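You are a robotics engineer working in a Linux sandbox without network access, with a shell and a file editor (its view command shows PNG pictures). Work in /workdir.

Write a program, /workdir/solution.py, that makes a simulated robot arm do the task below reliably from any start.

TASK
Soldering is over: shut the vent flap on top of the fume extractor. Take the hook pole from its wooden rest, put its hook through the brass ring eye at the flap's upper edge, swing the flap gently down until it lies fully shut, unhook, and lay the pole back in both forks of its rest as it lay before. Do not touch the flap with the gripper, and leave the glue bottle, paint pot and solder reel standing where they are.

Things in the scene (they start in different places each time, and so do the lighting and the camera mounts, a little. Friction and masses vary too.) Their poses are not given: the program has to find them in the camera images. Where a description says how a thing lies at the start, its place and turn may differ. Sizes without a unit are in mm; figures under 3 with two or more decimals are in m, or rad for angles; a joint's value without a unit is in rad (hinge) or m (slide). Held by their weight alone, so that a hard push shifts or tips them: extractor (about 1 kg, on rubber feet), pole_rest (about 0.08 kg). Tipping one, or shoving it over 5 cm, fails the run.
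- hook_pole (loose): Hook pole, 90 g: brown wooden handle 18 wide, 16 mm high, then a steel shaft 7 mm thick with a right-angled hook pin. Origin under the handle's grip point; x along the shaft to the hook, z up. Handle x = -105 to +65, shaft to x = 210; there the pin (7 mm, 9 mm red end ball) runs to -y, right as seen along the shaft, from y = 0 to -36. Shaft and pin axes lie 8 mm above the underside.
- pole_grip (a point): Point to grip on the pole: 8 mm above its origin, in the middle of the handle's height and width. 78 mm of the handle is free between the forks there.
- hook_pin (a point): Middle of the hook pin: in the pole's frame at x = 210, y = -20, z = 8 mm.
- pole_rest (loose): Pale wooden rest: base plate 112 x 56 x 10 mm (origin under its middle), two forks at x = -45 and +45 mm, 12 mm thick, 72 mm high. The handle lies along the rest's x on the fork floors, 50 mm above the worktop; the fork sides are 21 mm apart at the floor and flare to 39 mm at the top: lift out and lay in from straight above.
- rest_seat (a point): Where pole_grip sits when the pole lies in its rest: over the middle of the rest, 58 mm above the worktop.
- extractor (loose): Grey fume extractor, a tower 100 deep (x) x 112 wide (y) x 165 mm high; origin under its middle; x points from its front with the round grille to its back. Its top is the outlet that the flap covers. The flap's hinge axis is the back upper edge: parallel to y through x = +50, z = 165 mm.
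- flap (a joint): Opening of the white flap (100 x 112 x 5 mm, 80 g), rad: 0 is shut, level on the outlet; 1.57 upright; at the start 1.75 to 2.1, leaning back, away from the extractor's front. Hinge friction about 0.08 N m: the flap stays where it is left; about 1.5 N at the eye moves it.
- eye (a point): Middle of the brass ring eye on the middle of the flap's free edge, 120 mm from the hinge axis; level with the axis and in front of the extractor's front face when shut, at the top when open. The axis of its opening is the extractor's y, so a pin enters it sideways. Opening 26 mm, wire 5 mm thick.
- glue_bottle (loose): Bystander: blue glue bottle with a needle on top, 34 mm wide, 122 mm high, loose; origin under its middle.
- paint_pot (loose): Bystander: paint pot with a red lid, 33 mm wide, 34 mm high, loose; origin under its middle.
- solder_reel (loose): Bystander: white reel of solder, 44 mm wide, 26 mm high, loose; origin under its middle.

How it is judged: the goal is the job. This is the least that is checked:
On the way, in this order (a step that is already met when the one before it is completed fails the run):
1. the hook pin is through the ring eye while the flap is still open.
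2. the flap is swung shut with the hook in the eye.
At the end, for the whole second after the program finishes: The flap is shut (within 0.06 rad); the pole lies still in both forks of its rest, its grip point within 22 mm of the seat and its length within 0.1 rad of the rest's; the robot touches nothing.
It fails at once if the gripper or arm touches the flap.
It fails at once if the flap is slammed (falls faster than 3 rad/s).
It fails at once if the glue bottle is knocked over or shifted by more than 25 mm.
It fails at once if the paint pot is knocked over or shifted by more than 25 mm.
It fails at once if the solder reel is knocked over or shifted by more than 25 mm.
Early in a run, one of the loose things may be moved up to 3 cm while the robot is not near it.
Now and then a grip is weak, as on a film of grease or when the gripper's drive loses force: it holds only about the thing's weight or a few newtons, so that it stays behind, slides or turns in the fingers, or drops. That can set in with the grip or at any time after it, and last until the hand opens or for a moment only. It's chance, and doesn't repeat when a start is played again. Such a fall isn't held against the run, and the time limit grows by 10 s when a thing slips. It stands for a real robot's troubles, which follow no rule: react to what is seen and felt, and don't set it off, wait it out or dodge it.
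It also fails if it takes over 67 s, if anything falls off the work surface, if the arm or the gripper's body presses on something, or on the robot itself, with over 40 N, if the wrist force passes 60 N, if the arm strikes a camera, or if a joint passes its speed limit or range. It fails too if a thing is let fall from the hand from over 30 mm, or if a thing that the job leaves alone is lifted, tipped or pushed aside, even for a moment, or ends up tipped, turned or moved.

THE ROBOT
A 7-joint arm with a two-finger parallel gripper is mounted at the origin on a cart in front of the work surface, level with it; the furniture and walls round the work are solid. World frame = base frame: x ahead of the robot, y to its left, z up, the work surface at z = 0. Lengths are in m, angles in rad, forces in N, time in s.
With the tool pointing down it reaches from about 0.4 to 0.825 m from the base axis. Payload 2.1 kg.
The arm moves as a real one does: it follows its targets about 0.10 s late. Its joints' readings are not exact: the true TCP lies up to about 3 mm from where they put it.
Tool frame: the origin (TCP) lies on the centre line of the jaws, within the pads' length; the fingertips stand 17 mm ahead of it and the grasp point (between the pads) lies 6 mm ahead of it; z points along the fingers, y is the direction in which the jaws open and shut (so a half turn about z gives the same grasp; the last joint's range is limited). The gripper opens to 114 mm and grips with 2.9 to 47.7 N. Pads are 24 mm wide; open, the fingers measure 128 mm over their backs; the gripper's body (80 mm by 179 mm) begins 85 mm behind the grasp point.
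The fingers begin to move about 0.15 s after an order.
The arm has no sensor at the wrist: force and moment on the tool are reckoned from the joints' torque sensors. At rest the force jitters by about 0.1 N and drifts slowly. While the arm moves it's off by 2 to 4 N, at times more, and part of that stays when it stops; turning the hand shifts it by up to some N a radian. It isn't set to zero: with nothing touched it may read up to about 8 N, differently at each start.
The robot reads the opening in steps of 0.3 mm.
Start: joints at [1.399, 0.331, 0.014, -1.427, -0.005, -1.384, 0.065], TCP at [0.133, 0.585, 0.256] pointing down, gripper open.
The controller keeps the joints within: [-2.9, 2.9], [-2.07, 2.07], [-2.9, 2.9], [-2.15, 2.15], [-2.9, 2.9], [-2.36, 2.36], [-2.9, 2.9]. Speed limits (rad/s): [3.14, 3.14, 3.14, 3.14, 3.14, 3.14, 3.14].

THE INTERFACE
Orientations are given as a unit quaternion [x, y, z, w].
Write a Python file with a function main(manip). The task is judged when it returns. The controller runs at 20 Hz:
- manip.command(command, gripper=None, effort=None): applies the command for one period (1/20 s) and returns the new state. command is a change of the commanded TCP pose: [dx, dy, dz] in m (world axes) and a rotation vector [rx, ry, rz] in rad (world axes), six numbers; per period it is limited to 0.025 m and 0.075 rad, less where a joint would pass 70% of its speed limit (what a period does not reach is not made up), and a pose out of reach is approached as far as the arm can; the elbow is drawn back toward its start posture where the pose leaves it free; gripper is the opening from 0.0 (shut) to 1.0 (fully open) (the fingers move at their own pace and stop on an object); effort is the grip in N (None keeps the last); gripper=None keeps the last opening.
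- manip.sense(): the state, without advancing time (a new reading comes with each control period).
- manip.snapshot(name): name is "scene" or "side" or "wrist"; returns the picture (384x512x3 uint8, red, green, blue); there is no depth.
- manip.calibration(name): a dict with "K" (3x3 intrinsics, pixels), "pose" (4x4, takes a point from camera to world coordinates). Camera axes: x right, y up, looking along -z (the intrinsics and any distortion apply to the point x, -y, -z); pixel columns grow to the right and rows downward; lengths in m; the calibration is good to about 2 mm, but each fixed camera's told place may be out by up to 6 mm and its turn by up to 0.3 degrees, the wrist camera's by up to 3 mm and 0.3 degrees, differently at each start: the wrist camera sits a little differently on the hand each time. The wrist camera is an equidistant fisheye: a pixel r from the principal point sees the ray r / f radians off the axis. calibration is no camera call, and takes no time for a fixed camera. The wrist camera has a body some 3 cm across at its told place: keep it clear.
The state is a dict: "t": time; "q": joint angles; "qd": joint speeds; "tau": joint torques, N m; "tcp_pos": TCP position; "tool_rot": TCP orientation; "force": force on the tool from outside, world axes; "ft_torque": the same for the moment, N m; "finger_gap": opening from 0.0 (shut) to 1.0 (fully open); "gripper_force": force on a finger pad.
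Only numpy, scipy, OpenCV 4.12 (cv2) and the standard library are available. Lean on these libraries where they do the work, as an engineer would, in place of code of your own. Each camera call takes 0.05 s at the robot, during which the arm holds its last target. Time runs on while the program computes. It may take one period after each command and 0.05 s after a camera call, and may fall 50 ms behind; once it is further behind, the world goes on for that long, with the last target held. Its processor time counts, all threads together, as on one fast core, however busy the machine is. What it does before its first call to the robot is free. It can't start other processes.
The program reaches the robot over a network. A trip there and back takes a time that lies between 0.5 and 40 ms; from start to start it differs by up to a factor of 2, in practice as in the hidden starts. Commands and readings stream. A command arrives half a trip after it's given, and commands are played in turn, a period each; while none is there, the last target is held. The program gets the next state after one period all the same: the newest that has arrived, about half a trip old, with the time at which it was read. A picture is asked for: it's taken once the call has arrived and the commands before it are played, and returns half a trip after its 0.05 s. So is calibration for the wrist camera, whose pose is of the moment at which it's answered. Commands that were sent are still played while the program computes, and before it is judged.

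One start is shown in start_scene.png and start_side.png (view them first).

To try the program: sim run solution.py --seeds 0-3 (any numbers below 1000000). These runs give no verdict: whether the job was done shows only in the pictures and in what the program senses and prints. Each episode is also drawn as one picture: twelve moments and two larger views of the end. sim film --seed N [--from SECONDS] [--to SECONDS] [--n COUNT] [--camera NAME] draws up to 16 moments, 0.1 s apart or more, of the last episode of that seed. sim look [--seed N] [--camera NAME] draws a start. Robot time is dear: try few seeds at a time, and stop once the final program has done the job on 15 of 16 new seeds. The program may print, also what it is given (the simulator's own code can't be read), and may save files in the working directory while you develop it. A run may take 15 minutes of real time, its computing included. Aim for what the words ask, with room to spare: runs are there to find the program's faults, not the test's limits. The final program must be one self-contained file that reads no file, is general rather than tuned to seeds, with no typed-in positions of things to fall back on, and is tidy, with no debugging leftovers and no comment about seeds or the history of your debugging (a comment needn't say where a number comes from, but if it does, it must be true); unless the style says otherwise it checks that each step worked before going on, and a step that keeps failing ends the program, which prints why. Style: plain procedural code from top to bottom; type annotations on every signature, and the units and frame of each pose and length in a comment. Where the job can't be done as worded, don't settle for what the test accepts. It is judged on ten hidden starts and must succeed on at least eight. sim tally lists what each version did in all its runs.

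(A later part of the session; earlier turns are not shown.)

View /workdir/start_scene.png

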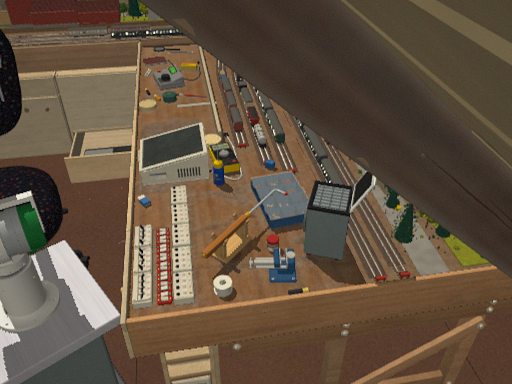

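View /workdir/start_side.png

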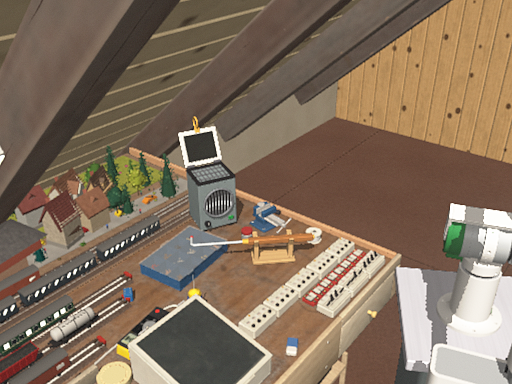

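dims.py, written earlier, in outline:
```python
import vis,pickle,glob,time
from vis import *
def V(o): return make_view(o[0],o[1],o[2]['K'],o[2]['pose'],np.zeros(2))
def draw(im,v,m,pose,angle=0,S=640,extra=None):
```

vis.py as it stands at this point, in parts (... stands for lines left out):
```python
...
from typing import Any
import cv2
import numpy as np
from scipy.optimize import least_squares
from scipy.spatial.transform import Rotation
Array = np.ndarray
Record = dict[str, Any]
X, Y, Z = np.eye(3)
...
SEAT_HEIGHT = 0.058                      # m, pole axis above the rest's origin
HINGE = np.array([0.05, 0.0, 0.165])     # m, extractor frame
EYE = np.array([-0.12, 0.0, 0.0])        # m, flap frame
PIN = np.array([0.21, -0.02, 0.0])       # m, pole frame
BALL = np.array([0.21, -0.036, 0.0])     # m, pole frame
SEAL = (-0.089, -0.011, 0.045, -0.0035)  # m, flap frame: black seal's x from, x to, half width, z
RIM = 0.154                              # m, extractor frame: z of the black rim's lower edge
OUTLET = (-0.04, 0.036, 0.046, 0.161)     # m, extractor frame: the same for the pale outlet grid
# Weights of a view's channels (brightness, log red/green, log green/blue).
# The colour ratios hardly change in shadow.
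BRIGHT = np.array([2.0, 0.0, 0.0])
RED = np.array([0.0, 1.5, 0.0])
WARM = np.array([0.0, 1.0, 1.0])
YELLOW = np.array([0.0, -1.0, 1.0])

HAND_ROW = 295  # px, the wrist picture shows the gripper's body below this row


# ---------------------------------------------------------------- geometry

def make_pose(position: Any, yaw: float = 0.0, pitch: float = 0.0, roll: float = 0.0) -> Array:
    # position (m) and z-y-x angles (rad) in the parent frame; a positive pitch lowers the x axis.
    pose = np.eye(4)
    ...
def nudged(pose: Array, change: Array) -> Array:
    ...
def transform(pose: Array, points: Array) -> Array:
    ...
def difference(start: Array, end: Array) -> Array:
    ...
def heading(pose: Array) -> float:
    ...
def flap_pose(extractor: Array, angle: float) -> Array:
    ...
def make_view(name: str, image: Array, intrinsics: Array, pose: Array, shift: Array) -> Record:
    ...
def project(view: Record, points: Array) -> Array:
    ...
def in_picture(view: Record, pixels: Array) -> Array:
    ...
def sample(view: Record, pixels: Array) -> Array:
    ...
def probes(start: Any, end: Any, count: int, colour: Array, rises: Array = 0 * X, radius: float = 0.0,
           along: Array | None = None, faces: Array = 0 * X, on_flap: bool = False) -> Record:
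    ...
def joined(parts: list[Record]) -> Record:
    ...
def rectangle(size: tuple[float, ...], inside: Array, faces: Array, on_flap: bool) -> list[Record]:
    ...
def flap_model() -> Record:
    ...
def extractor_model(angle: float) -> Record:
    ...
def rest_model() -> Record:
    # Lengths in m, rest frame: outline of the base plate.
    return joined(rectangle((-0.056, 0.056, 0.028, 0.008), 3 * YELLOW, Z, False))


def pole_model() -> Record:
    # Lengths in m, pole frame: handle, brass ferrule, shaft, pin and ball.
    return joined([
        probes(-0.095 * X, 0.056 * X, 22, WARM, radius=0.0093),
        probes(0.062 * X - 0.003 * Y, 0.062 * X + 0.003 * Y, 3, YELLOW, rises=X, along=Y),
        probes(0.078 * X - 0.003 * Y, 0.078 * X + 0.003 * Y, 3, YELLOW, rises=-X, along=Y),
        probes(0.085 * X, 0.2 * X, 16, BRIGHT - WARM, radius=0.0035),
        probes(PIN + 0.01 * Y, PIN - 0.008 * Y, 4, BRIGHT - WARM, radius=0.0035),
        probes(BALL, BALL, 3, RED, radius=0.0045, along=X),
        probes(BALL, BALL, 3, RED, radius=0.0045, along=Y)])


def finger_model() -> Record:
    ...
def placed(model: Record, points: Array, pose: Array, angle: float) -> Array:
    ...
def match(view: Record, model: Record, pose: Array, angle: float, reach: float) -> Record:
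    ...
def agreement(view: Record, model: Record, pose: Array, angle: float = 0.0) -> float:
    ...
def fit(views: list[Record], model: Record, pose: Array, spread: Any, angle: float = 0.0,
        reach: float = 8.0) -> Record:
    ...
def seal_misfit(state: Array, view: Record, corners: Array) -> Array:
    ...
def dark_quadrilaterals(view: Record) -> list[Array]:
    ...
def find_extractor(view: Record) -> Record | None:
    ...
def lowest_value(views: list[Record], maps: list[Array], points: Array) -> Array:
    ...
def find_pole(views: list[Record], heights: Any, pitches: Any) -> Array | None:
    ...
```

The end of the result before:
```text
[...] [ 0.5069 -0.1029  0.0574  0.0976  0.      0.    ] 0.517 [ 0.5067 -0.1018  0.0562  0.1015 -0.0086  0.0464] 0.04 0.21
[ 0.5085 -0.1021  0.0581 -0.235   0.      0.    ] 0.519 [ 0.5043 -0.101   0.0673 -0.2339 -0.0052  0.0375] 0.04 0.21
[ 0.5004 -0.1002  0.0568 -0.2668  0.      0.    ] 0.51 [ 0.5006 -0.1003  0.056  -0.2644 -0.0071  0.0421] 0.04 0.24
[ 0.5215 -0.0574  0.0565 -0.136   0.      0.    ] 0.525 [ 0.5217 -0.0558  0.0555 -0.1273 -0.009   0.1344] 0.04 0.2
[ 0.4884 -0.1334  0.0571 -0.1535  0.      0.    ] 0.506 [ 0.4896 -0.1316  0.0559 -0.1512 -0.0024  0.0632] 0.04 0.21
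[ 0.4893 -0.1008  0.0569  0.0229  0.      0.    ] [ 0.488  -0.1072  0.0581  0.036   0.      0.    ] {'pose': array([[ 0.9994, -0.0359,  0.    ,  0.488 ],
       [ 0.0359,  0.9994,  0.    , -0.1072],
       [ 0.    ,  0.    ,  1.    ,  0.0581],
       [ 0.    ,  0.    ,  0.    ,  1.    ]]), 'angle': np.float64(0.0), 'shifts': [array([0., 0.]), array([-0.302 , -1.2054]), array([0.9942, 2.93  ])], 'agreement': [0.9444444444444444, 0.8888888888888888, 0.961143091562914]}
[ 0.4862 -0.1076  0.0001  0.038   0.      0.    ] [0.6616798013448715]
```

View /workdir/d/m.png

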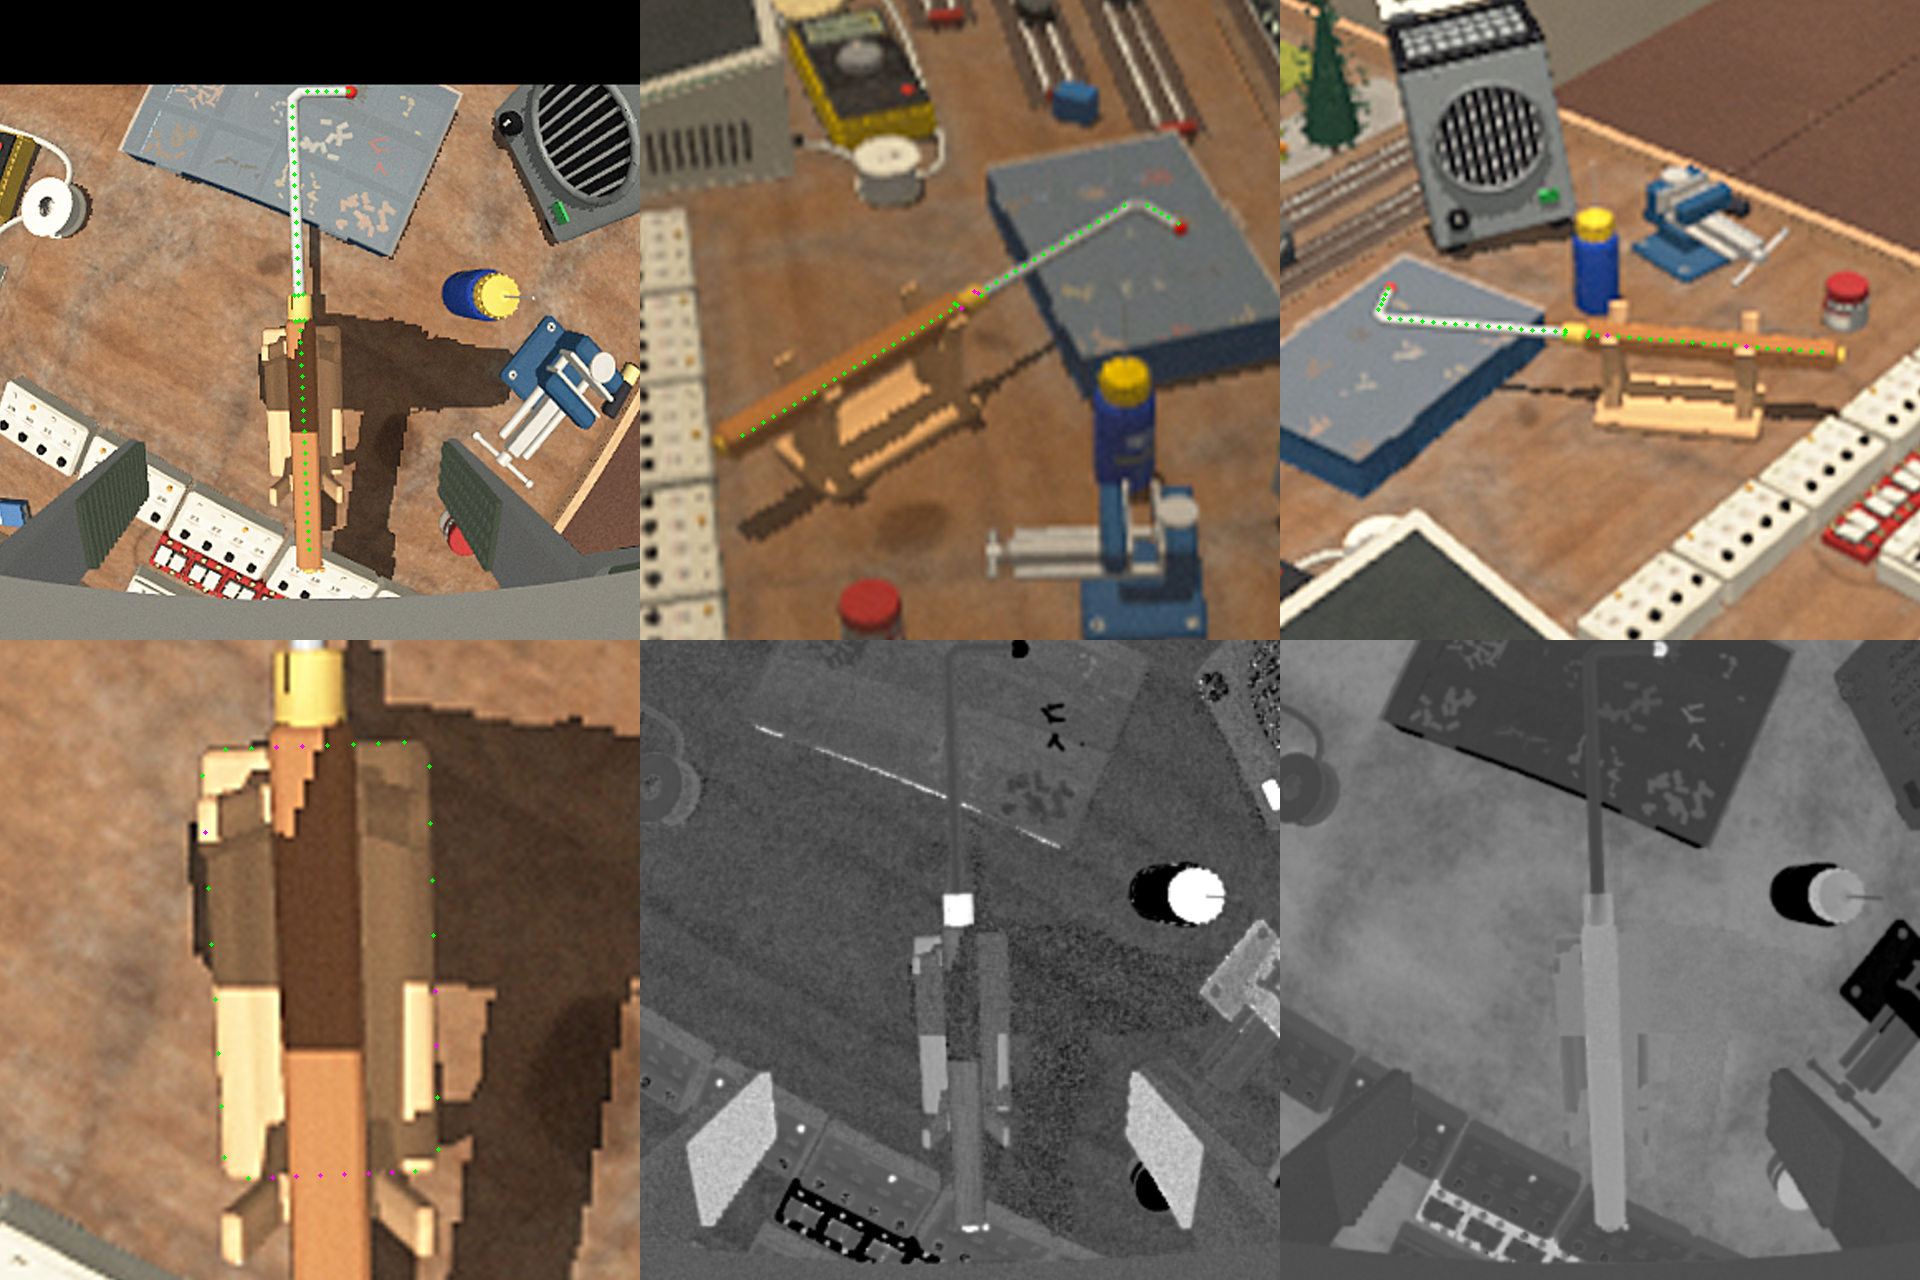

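```bash
cd /workdir; python3 - <<'E'
s=open('vis.py').read()
s=s.replace("probes(0.062 * X - 0.003 * Y, 0.062 * X + 0.003 * Y, 3, YELLOW, rises=X, along=Y)","probes([0.062, -0.003, 0.007], [0.062, 0.003, 0.007], 4, YELLOW, rises=X)")
s=s.replace("probes(0.078 * X - 0.003 * Y, 0.078 * X + 0.003 * Y, 3, YELLOW, rises=-X, along=Y)","probes([0.078, -0.003, 0.007], [0.078, 0.003, 0.007], 4, YELLOW, rises=-X)")
s=s.replace("3 * YELLOW, Z","2 * YELLOW + BRIGHT, Z")
s=s.replace('''HAND_ROW = 295  # px, the wrist picture shows the gripper's body below this row
''','''# The robot.
HAND_ROW = 295                           # px, the wrist picture shows the gripper's body below this row
SHOULDER = np.array([0.0, 0.0, 0.214])   # m, world
WRIST = np.array([0.0, 0.0, -0.323])     # m, tool frame
GRASP = np.array([0.0, 0.0, 0.006])      # m, tool frame
FOLDED = 0.465                           # m, shoulder to wrist with the elbow just short of its limit
STROKE = 0.114                           # m, full opening of the gripper
RELEASED = 0.05                          # m, opening with which to go over the handle
EFFORT = 47.0                            # N

# The plan.
GRIP_AT = 0.01                           # m, pole x at which the handle is gripped
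GRIP_LEAN = 0.2                          # rad, the hand leans back from the hook, clear of the roof
CARRY_HEIGHT = 0.19                      # m, world z of the pole, above the bystanders
SLACK = 0.0095                           # m, from the middle of the eye to where the pin bears on it
BESIDE = 0.04                            # m, extractor y of the pin's middle when out of the eye
SHUT = 0.025                             # rad, measured opening that counts as fully shut
''')
s+='''

# ---------------------------------------------------------------- the robot

def tool_pose(state: Record) -> Array:
    # Pose of the tool in the world (m), as read.
    pose = make_pose(state["tcp_pos"])
    pose[:3, :3] = Rotation.from_quat(state["tool_rot"]).as_matrix()
    return pose


def look(robot: Record, names: tuple[str, ...] = ("wrist", "scene", "side")) -> list[Record]:
    views = []
    for name in names:
        image, camera = robot["manip"].snapshot(name), robot["cameras"][name]
        pose = camera["pose"]  # m; wrist camera in the tool frame, the others in the world
        if name == "wrist":
            robot["seen_from"] = tool_pose(robot["manip"].sense())
            pose = robot["seen_from"] @ pose
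        views.append(make_view(name, image, camera["K"], pose, camera["shift"]))
    return views


def keep_shifts(robot: Record, result: Record) -> None:
    for name, shift in zip(("wrist", "scene", "side"), result["shifts"]):
        robot["cameras"][name]["shift"] = shift


def connect(manip: Any) -> Record:
    """Collect the robot's state, and correct the wrist camera's place by where it sees the fingers."""
    tool = tool_pose(manip.sense())  # m, world
    cameras = {name: dict(manip.calibration(name), shift=np.zeros(2)) for name in ("wrist", "scene", "side")}
    cameras["wrist"]["pose"] = np.linalg.inv(tool) @ cameras["wrist"]["pose"]
    robot = {"manip": manip, "cameras": cameras,
             "target": tool,     # m, commanded pose of the tool in the world
             "seen_from": tool,  # m, pose of the tool in the world at the last wrist picture
             "grip": np.eye(4)}  # m, pose of the held pole in the tool frame
    view, = look(robot, ("wrist",))
    fingers = fit([view], finger_model(), robot["seen_from"], [0.002, 0.002, 0.001, 0, 0, 0, 0])
    if fingers["agreement"][0] > 0.6:
        cameras["wrist"]["pose"] = np.linalg.inv(fingers["pose"]) @ view["pose"]
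    return robot


def pause(robot: Record, seconds: float, opening: float | None = None, effort: float | None = None) -> None:
    # opening (m between the pads) and effort (N) are ordered if given.
    for _ in range(round(20 * seconds)):
        robot["manip"].command(np.zeros(6), None if opening is None else opening / STROKE, effort)


def holding(robot: Record) -> bool:
    return 0.012 < robot["manip"].sense()["finger_gap"] * STROKE < 0.027


def squeezing(robot: Record) -> bool:
    return holding(robot) and robot["manip"].sense()["gripper_force"] > EFFORT / 2


def ramp(seconds: float) -> Array:
    # Smooth progress from 0 to 1, one value a period.
    share = np.linspace(0, 1, max(round(20 * seconds), 2) + 1)[1:]
    return share ** 2 * (3 - 2 * share)


def follow(robot: Record, path: list[Array], needs_grip: bool = False) -> bool:
    """Play tool poses (m, world), one a period. False if the grip is needed and is felt to fail."""
    usual = robot["manip"].sense()["force"]  # N, world; follows the reading's slow drift
    for index, pose in enumerate(path):
        force = robot["manip"].command(difference(robot["target"], pose))["force"]
        robot["target"] = pose
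        if np.linalg.norm(force - usual) > 18:
            for earlier in path[max(index - 6, 0):index][::-1]:
                robot["manip"].command(difference(robot["target"], earlier))
                robot["target"] = earlier
            raise RuntimeError("the arm ran into something")
        usual = usual + 0.1 * (force - usual)
        if needs_grip and not squeezing(robot):
            return False
    return True


def move(robot: Record, goal: Array, speed: float = 0.2, settle: float = 0.3) -> None:
    # Straight to the tool pose `goal` (m, world) at a mean speed (m/s), then rest for `settle` (s).
    start = robot["target"]
    change = (difference(start, goal).reshape(2, 3) @ start[:3, :3]).ravel()  # m and rad, tool frame
    distance, turn = np.linalg.norm(change.reshape(2, 3), axis=1)
    seconds = max(distance / speed, turn / 0.7, 2.2 * np.sqrt(distance), np.sqrt(turn))
    follow(robot, [nudged(start, share * change) for share in ramp(seconds)])
    pause(robot, settle)


def move_exactly(robot: Record, goal: Array, speed: float = 0.2) -> None:
    # As move, in free space: make up what the reading falls short of `goal` (m, world).
    move(robot, goal, speed, 0.4)
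    reached = tool_pose(robot["manip"].sense())  # m, world
    distance, turn = np.linalg.norm(difference(reached, goal).reshape(2, 3), axis=1)
    if distance > 0.002 or turn > 0.008:
        robot["target"] = reached
        move(robot, goal, speed)


def shift_hand(robot: Record, offset: Array, speed: float = 0.2, settle: float = 0.3) -> None:
    # offset: m, world axes.
    move(robot, make_pose(offset) @ robot["target"], speed, settle)


def hand_for(pole: Array, grip: Array) -> Array:
    """Tool pose (m, world) for a pole pose (m, world) and a grip (m, pole in the tool frame).

    Near the base the elbow cannot fold enough for the hand to lean back: it is then set more upright.
    """
    hand = pole @ np.linalg.inv(grip)
    while np.linalg.norm(transform(hand, WRIST) - SHOULDER) < FOLDED and hand[2, 0] > -0.4:
        hand = hand @ make_pose(GRASP, pitch=-0.005) @ make_pose(-GRASP)
    return hand


# ---------------------------------------------------------------- the pole and its rest

def best_of(views: list[Record], model: Record, poses: list[Array], angles: Any = (0.0,)) -> tuple[Array, float]:
    # The pose (m, world) and flap angle (rad) that agree best with the views.
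    trials = [(pose, angle) for pose in poses for angle in angles]
    return trials[np.argmax([sum(agreement(view, model, *trial) for view in views) for trial in trials])]


def search_pole(robot: Record) -> Array:
    # Pose of the pole in the world (m), in its rest or wherever it has fallen.
    views = look(robot, ("scene", "side"))
    pole = find_pole(views, [SEAT_HEIGHT], [0.0])
    if pole is None:
        pole = find_pole(views, np.arange(0.008, 0.2, 0.012), np.arange(-1.2, 1.21, 0.15))
    if pole is None:
        raise RuntimeError("the pole is not to be seen")
    return pole


def inspect_pole(robot: Record, pole: Array) -> tuple[Array, Record]:
    """Look down on the lying pole from near its pose (m, world): its exact pose and the wrist view."""
    for _ in range(4):
        if not 0.38 < np.hypot(*pole[:2, 3]) < 0.7 or abs(heading(pole)) > 2.0:
            raise RuntimeError("the pole lies where the hand cannot take it")
        above = make_pose([*pole[:2, 3], max(0.22, pole[2, 3] + 0.07)], heading(pole))  # m, world
        move_exactly(robot, above @ make_pose(0.03 * X, pitch=-0.1, roll=np.pi), 0.3)
        views = look(robot)
        tilt = 0.0 if abs(pole[2, 0]) + abs(pole[2, 1]) < 1e-6 else 0.1  # rad
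        result = fit(views, pole_model(), pole, [0.01, 0.01, 0.002 + 0.05 * tilt, tilt, tilt, 0.1, 0], reach=14.0)
        if result["agreement"][0] > 0.7 and np.mean(result["agreement"]) > 0.7:
            keep_shifts(robot, result)
            if np.linalg.norm(difference(pole, result["pose"])[:3]) < 0.015:
                return result["pose"], views[0]
            pole = result["pose"]
        else:
            pole = search_pole(robot)
    raise RuntimeError("the wrist camera cannot make out the pole")


def locate_seat(view: Record, seat: Array) -> Array:
    """Pose (m, world) of a pole lying in the rest: `seat`, unless the rest is seen to have moved."""
    model, rest = rest_model(), seat @ make_pose(-SEAT_HEIGHT * Z)  # m, world
    for steps in ([0.0], [-0.024, -0.012, 0.0, 0.012, 0.024]):  # m, rest frame
        results = [fit([view], model, rest @ make_pose([x, y, 0]), [0.01, 0.01, 0, 0, 0, 0.1, 0])
                   for x in steps for y in steps]
        best = results[np.argmax([result["agreement"][0] for result in results])]
        if best["agreement"][0] > 0.5:
            seen = best["pose"] @ make_pose(SEAT_HEIGHT * Z)  # m, world
            change = difference(seat, seen)
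            return seen if np.linalg.norm(change[:2]) > 0.004 or abs(change[5]) > 0.04 else seat
    return seat


def seated(pole: Array, seat: Array) -> bool:
    # Both poses: m, world.
    error = difference(np.eye(4), np.linalg.inv(seat) @ pole)  # m and rad, seat frame
    return bool(np.all(np.abs(error) < [0.014, 0.007, 0.005, 0.3, 0.05, 0.07]))


def measure_grip(robot: Record, views: list[Record]) -> bool:
    """Update how the pole sits in the fingers. False if it has slipped or the grip has gone weak."""
    if not holding(robot):
        return False
    model, hand, before = pole_model(), robot["seen_from"], robot["grip"]
    result = fit(views, model, hand @ before, [0.003, 0.001, 0.0005, 0, 0.03, 0.005, 0])
    if result["agreement"][0] < 0.75 or max(result["agreement"][1:]) < 0.5:
        pole, _ = best_of(views, model, [
            hand @ make_pose(GRASP + sag * Z, pitch=turn) @ make_pose(-GRASP) @ before
            for sag in np.arange(-0.01, 0.016, 0.005) for turn in np.arange(-1.5, 1.5, 0.05)])
        pole, _ = best_of(views, model, [pole @ make_pose(x * X) for x in np.arange(-0.06, 0.11, 0.001)])
        result = fit(views, model, pole, [0.01, 0.001, 0.005, 0, 0.1, 0.01, 0], reach=12.0)
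        if max(result["agreement"]) < 0.5:
            return False
    robot["grip"] = np.linalg.inv(hand) @ result["pose"]
    slip = np.linalg.norm(transform(robot["grip"], PIN) - transform(before, PIN))  # m
    return slip < 0.012 and squeezing(robot)


def grip_pole(robot: Record, pole: Array) -> bool:
    """Go down over the handle of the pole at its pose (m, world) and close the fingers."""
    upright = make_pose(pole[:3, 3], heading(pole), -np.arcsin(pole[2, 0]))  # m, world
    wanted = make_pose(GRASP) @ np.linalg.inv(make_pose(GRIP_AT * X, pitch=-GRIP_LEAN, roll=np.pi))
    hand = hand_for(upright, wanted)  # m, world
    hand[2, 3] = max(hand[2, 3], 0.023)  # m, keeps the fingertips off the worktop
    pause(robot, 0.05, RELEASED, EFFORT)
    move(robot, make_pose(0.04 * Z) @ hand, settle=0.0)
    move(robot, hand, 0.08, 0.1)
    pause(robot, 0.6, 0.0, EFFORT)
    robot["grip"] = np.linalg.inv(tool_pose(robot["manip"].sense())) @ upright
    return holding(robot)


def carry_to(robot: Record, pole: Array) -> None:
    # Bring the pole over a pose (m, world), high enough for both its ends to clear the bystanders.
    hand = hand_for(make_pose([*pole[:2, 3], CARRY_HEIGHT], heading(pole)), robot["grip"])  # m, world
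    lowest = transform(hand @ robot["grip"], np.array([PIN, -0.105 * X]))[:, 2].min()  # m, world z
    move_exactly(robot, make_pose(np.clip(0.15 - lowest, 0, 0.12) * Z) @ hand)


def lay_pole(robot: Record, seat: Array) -> None:
    """Lower the pole from above into the forks, to the pose `seat` (m, world)."""
    move(robot, hand_for(make_pose(0.035 * Z) @ seat, robot["grip"]), 0.12)
    measure_grip(robot, look(robot))
    if not holding(robot):
        return
    hand = hand_for(seat, robot["grip"])  # m, world
    early = 0.05 * abs((hand @ robot["grip"])[2, 0])  # m, a sloping pole meets one fork this much sooner
    move(robot, make_pose(0.03 * Z) @ hand, settle=0.0)
    move(robot, make_pose(min(early + 0.002, 0.02) * Z) @ hand, 0.04, 0.0)
    pause(robot, 0.25, 0.0, 6.0)
    move(robot, hand, 0.02, 0.15)


def let_go(robot: Record) -> None:
    pause(robot, 0.6, RELEASED, EFFORT)
    if robot["manip"].sense()["finger_gap"] * STROKE < RELEASED - 0.015:
        raise RuntimeError("the gripper does not open")
    shift_hand(robot, max(0.16 - robot["target"][2, 3], 0) * Z, settle=0.0)


# ---------------------------------------------------------------- the flap

def hand_at_eye(robot: Record, extractor: Array, angle: float, beside: float = 0.0) -> Array:
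    """Tool pose (m, world) that puts the pin `beside` (m, extractor y) the eye's place at `angle` (rad).

    extractor: m, world. The pole slopes up to the open flap, which keeps the arm under the roof,
    and down to the shut one, which keeps the hand above the bystanders.
    """
    pin = transform(flap_pose(extractor, angle), EYE + beside * Y)  # m, world
    pole = make_pose(pin, heading(extractor), 0.12 - 0.18 * angle) @ make_pose(-PIN)  # m, world
    hand = hand_for(pole, robot["grip"])
    return make_pose(pin - transform(hand @ robot["grip"], PIN)) @ hand


def measure_flap(views: list[Record], extractor: Record) -> None:
    # Update the flap's angle (rad), wherever in its range it stands.
    _, angle = best_of(views, flap_model(), [extractor["pose"]], np.arange(0, 2.2, 0.03))
    extractor["angle"] = fit(views, extractor_model(angle), extractor["pose"],
                             [0.001, 0.001, 0.001, 0, 0, 0, 0.05], angle, 5.0)["angle"]


def refit_extractor(robot: Record, views: list[Record], extractor: Record, guess: Record) -> bool:
    # Update the extractor's pose (m, world) and flap angle (rad), if the wrist view bears them out.
    tilt = 0.03 if guess["angle"] > 1.2 else 0.003  # rad
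    result = fit(views, extractor_model(guess["angle"]), guess["pose"],
                 [0.005, 0.005, 0.003, tilt, tilt, 0.03, 0.05], guess["angle"])
    if result["agreement"][0] < 0.55:
        return False
    extractor.update(result)
    return True


def survey(robot: Record, extractor: Record) -> bool:
    """Raise the hook so that the wrist camera sees the flap, and measure it. False if the grip fails."""
    for _ in range(3):
        top = transform(extractor["pose"], HINGE * Z)  # m, world
        front = make_pose(top, heading(extractor["pose"]))  # m, world
        move_exactly(robot, front @ make_pose([-0.16, 0.04, 0.085], 0.25, -0.7, np.pi))
        views = look(robot)
        if not measure_grip(robot, views):
            return False
        guess = find_extractor(views[0]) if extractor["angle"] > 1.5 else None
        if refit_extractor(robot, views, extractor, guess or extractor):
            return True
        measure_flap(views, extractor)
    raise RuntimeError("the wrist camera cannot make out the extractor")


def hook(robot: Record, extractor: Record) -> bool:
    """Bring the pin beside the eye, check the aim from close by, and slide the pin through."""
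    outward = -flap_pose(extractor["pose"], extractor["angle"])[:3, 0]  # unit vector, world
    beside = hand_at_eye(robot, extractor["pose"], extractor["angle"], BESIDE)  # m, world
    move_exactly(robot, make_pose(0.02 * outward + 0.015 * extractor["pose"][:3, 1]) @ beside, 0.12)
    views = look(robot)
    if not (measure_grip(robot, views) and refit_extractor(robot, views, extractor, extractor)):
        return False
    move(robot, hand_at_eye(robot, extractor["pose"], extractor["angle"], BESIDE), 0.06, 0.15)
    move(robot, hand_at_eye(robot, extractor["pose"], extractor["angle"]), 0.045, 0.1)
    return squeezing(robot)


def swing(robot: Record, extractor: Record) -> bool:
    """Draw the flap down in stages, checking after each that it follows and that the grip holds."""
    lead = SLACK / -EYE[0]  # rad by which the pin runs ahead of the eye
    seating = 0.015         # rad of extra travel that seats the flap on the outlet
    stages = [extractor["angle"]] + [a for a in (1.35, 0.45) if a < extractor["angle"] - 0.2] + [-lead - seating]
    for start, end in zip(stages, stages[1:]):
        rate = 0.6 if end > 0 else 0.35  # rad/s
        angles = start + (end - start) * ramp(0.2 + (start - end) / rate)
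        follow(robot, [hand_at_eye(robot, extractor["pose"], angle) for angle in angles], needs_grip=True)
        pause(robot, 0.3)
        views = look(robot)
        measure_flap(views, extractor)
        if not measure_grip(robot, views) or extractor["angle"] > end + lead + 0.15:
            return False
    return True


def unhook(robot: Record, extractor: Record) -> None:
    """If the hook is at the eye, centre the pin in the opening, draw it out sideways and back off."""
    axes = extractor["pose"][:3, :3]
    eye = transform(flap_pose(extractor["pose"], extractor["angle"]), EYE)  # m, world
    gap = (eye - transform(robot["target"] @ robot["grip"], PIN)) @ axes    # m, extractor axes
    if np.linalg.norm(gap) > 0.08:
        return
    if np.hypot(gap[0], gap[2]) < 0.02:
        shift_hand(robot, axes @ (gap * [1, 0, 1]), 0.04, 0.0)
    shift_hand(robot, axes @ (max(gap[1] + BESIDE, 0) * Y), 0.06, 0.05)
    shift_hand(robot, axes @ [-0.02, 0.005, 0.025], 0.1, 0.0)


def shut_flap(robot: Record, extractor: Record) -> bool:
    """True once the flap is seen to be shut, False if the pole must first be gripped afresh."""
    first = transform(robot["grip"], PIN)  # m, tool frame
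    for _ in range(4):
        if not survey(robot, extractor):
            return False
        if extractor["angle"] < SHUT:
            return True
        if not (hook(robot, extractor) and swing(robot, extractor)):
            print("Hooking or swinging did not go as planned.")
        if holding(robot):
            unhook(robot, extractor)
        if not squeezing(robot) or np.linalg.norm(transform(robot["grip"], PIN) - first) > 0.012:
            return extractor["angle"] < SHUT
    raise RuntimeError("the flap will not shut")


# ---------------------------------------------------------------- the job

def do_job(robot: Record) -> None:
    extractor = find_extractor(*look(robot, ("side",))) or find_extractor(*look(robot, ("scene",)))
    if extractor is None:
        raise RuntimeError("the extractor's open flap is not to be seen")
    pole, _ = inspect_pole(robot, search_pole(robot))  # m, world
    seat, shut = pole, False                           # seat: m, world, where the pole belongs
    for _ in range(5):
        if grip_pole(robot, pole):
            unhook(robot, extractor)
            shift_hand(robot, 0.035 * Z, 0.07)
            firm = measure_grip(robot, look(robot))
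            if holding(robot) and (firm or not seated(pole, seat)):
                shift_hand(robot, max(CARRY_HEIGHT - robot["target"][2, 3], 0) * Z, settle=0.0)
                if firm and not shut and robot["grip"][2, 0] > 0:
                    shut = shut_flap(robot, extractor)
                if holding(robot):
                    carry_to(robot, seat @ make_pose(0.07 * Y))
                    views = look(robot)
                    measure_grip(robot, views)
                    seat = locate_seat(views[0], seat)
                    carry_to(robot, seat)
            if holding(robot):
                lay_pole(robot, seat)
        laid = holding(robot)
        let_go(robot)
        if not laid:
            move(robot, make_pose([*seat[:2, 3], 0.26], heading(seat), -0.1, np.pi))
        pole, view = inspect_pole(robot, seat if laid else search_pole(robot))
        seat = locate_seat(view, seat)
        if shut and seated(pole, seat):
            return
        print("The pole slipped or does not lie right; taking it again.")
    raise RuntimeError("the pole keeps slipping")


def main(manip: Any) -> None:
    cv2.setNumThreads(1)
    try:
        do_job(connect(manip))
        print("Done: the flap is shut and the pole lies in its rest.")
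    except RuntimeError as reason:
        print(f"Stopped: {reason}.")
'''
open('solution.py','w').write(s)
E
cat > tail.py <<'E'

import pickle,time
np.set_printoptions(precision=4,suppress=True,linewidth=200)
_G={'rec':[],'fits':[],'log':[]}
def _e(T): return np.r_[T[:3,3],Rotation.from_matrix(T[:3,:3]).as_euler('ZYX')]
def _t(): return '%5.1f'%_G['m'].sense()['t']
_mv=make_view
def make_view(*a):
    v=_mv(*a);v['id']=len(_G['rec']);_G['rec'].append(a);return v
_fit=fit
def fit(views,model,*a,**k):
    r=_fit(views,model,*a,**k);_G['last']=r;import sys
    _G['fits'].append((sys._getframe(1).f_code.co_name,_t(),[v['id'] for v in views],model,r,a,k));return r
def _wrap(n,f):
    o=globals()[n]
    def w(*a,**k):
        r=o(*a,**k);print(_t(),n,*f(r,*a));return r
    globals()[n]=w
_ag=lambda:np.round(_G['last']['agreement'],2)
_wrap('measure_grip',lambda r,b,v:(r,'pin',(transform(b['grip'],PIN)*1e3).round(1),'o',(b['grip'][:3,3]*1e3).round(1),_ag(),round(_G['m'].sense()['gripper_force'],1)))
_wrap('grip_pole',lambda r,b,*v:(r,'   pin',(transform(b['grip'],PIN)*1e3).round(1),'o',(b['grip'][:3,3]*1e3).round(1),_G['m'].sense()['q'].round(2)))
_wrap('inspect_pole',lambda r,*a:(_e(r[0]),_ag()))
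_wrap('search_pole',lambda r,*a:(_e(r),))
_wrap('locate_seat',lambda r,v,s:(r is s,_e(np.linalg.inv(s)@_G['last']['pose'])[[0,1,3]],_ag()))
_wrap('measure_flap',lambda r,v,e:(round(e['angle'],3),_ag()))
_wrap('refit_extractor',lambda r,b,v,e,g=None:(r,_e(_G['last']['pose']),round(_G['last']['angle'],3),'eye',transform(flap_pose(_G['last']['pose'],_G['last']['angle']),EYE),_ag()))
class _M:
    def __init__(s,m): s.m=m;s.sense=m.sense;s.snapshot=m.snapshot;s.calibration=m.calibration;s.weak=0
    def command(s,c,g=None,e=None):
        t=s.m.sense()['t']
        if WEAK and s.weak==0 and t>WEAK[0]: s.weak=1
        if s.weak==1:
            if (g or 0)>.2 or t>WEAK[1]: s.weak=2;e=47.
            else: e=WEAK[2]
        r=s.m.command(c,g,e);_G['log'].append(r);return r
_main=main
def main(manip):
    _G['m']=_M(manip)
    try: _main(_G['m'])
    finally:
        L=_G['log'];W=np.array([transform(tool_pose(s),WRIST) for s in L]);q=np.array([s['q'] for s in L])
        F=np.array([s['force'] for s in L]);u=F[0];mx=0
        for f in F: mx=max(mx,np.linalg.norm(f-u));u=u+.1*(f-u)
        n=int(abs(manip.calibration('side')['pose'][0,3])*1e6)
        print('roof %.3f'%(.755*(1.21-.87*W@[.866,-.5,0]-W[:,2])).min(),'q4 %.2f'%q[:,3].min(),'dF %.1f'%mx,'file',n)
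        pickle.dump({k:_G[k] for k in('rec','fits','log')},open(f'd/r_{n}.pkl','wb'))
E
cat > run.sh <<'E'
#!/bin/bash
(cat solution.py; echo "WEAK=${2:-None}"; cat tail.py) > dev.py; sim run dev.py --seeds $1
E
chmod +x run.sh; ./run.sh 1
```

```text
seed 1: ran (32.45 s, 0.81 s of it while the program computed)
  peaks (forces smoothed over 0.04 s; joint_speed as a share of its limit): {'wrist_N': 2.53, 'joint_speed': 0.56}
  printed:
      0.2 search_pole [ 0.4945 -0.0965  0.0573 -0.2668  0.      0.    ]
      3.9 inspect_pole [ 0.4973 -0.0959  0.0572 -0.2565  0.      0.    ] [1.   0.94 0.92]
      5.9 grip_pole True    pin [197.1  18.3  45.2] o [-8.8 -1.5  3.6] [ 0.19  0.3  -0.34 -2.    0.12 -0.66  0.05]
      6.9 measure_grip True pin [197.5  19.9  43.9] o [-8.5 -0.9  3.7] [0.86 0.91 0.88] 47.0
      9.5 measure_grip True pin [197.5  19.7  44.1] o [-8.5 -0.9  3.8] [1.   0.57 0.7 ] 47.0
      9.6 refit_extractor True [ 0.6714 -0.3267 -0.0021 -1.0072 -0.0141 -0.0136] 2.08 eye [ 0.7304 -0.4132  0.2692] [0.88 0.65 0.67]
     12.0 measure_grip True pin [196.7  19.1  51.1] o [-8.6 -1.   6.9] [1.   0.32 0.38] 47.0
     12.0 refit_extractor True [ 0.6717 -0.325  -0.0009 -1.0111 -0.0187 -0.0049] 2.088 eye [ 0.7282 -0.4126  0.2704] [0.83 0.68 0.49]
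     15.5 measure_flap 1.385 [0.91 0.64 0.55]
     15.5 measure_grip True pin [197.2  19.2  48.7] o [-8.6 -1.   6.9] [1.   0.67 0.47] 47.0
     17.7 measure_flap 0.555 [0.   0.98 0.39]
     17.8 measure_grip True pin [197.4  19.4  47.6] o [-8.6 -1.   7. ] [1.   0.84 0.59] 47.0
     20.1 measure_flap 0.018 [0.   0.97 0.42]
     20.1 measure_grip True pin [197.4  19.5  47.5] o [-8.6 -1.   7. ] [1.   0.79 0.72] 47.0
     23.5 measure_grip True pin [197.4  19.5  47. ] o [-8.7 -1.1  7.1] [0.97 0.49 0.7 ] 47.0
     23.5 refit_extractor True [ 0.6712 -0.3238  0.0015 -1.0074 -0.018  -0.0041] 0.001 eye [ 0.6328 -0.2617  0.1653] [0.79 0.98 0.68]
     25.1 measure_grip True pin [197.4  19.8  47.6] o [-8.6 -1.1  7.1] [0.96 0.85 0.86] 47.0
     25.1 locate_seat True [-0.0016 -0.0001 -0.0042] [0.8]
     27.4 measure_grip True pin [197.4  19.7  47.4] o [-8.6 -1.1  7.1] [0.93 0.92 0.88] 47.0
     31.1 inspect_pole [ 0.4961 -0.0971  0.0572 -0.2535  0.      0.    ] [0.98 0.91 0.88]
     31.1 locate_seat True [-0.0015 -0.      0.0026] [0.76]
    Done: the flap is shut and the pole lies in its rest.
    roof 0.128 q4 -2.04 dF 4.5 file 337369
seed 1 drawn, picture: /workdir/pics/film_14_1.png
1 run
```

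View /workdir/pics/film_14_1.png

```bash
cd /workdir; sed -i 's/import vis,/import solution as vis,/;s/from vis /from solution /' dims.py; cat > show.py <<'E'
from dims import *
import sys
D=pickle.load(open(f'd/r_{sys.argv[1]}.pkl','rb'));rows=[]
F={}
for f in D['fits']:
    if any(f[0].startswith(a.split(':')[0]) and abs(float(f[1])-float(a.split(':')[1]))<.4 for a in sys.argv[2:]): F[f[0],f[2][0]]=f
for n,t,ids,m,r,_,_ in F.values():
    I=[draw(D['rec'][i][1],dict(make_view(*D['rec'][i]),shift=s),m,r['pose'],r['angle'],S=500) for i,s in zip(ids,r['shifts'])]
    rows.append(np.vstack((I*3)[:3]))
cv2.imwrite('d/m.png',np.hstack(rows))
E
python3 show.py 337369 refit:9.6 refit:12 measure_grip:12 measure_grip:15.5
```

View /workdir/d/m.png

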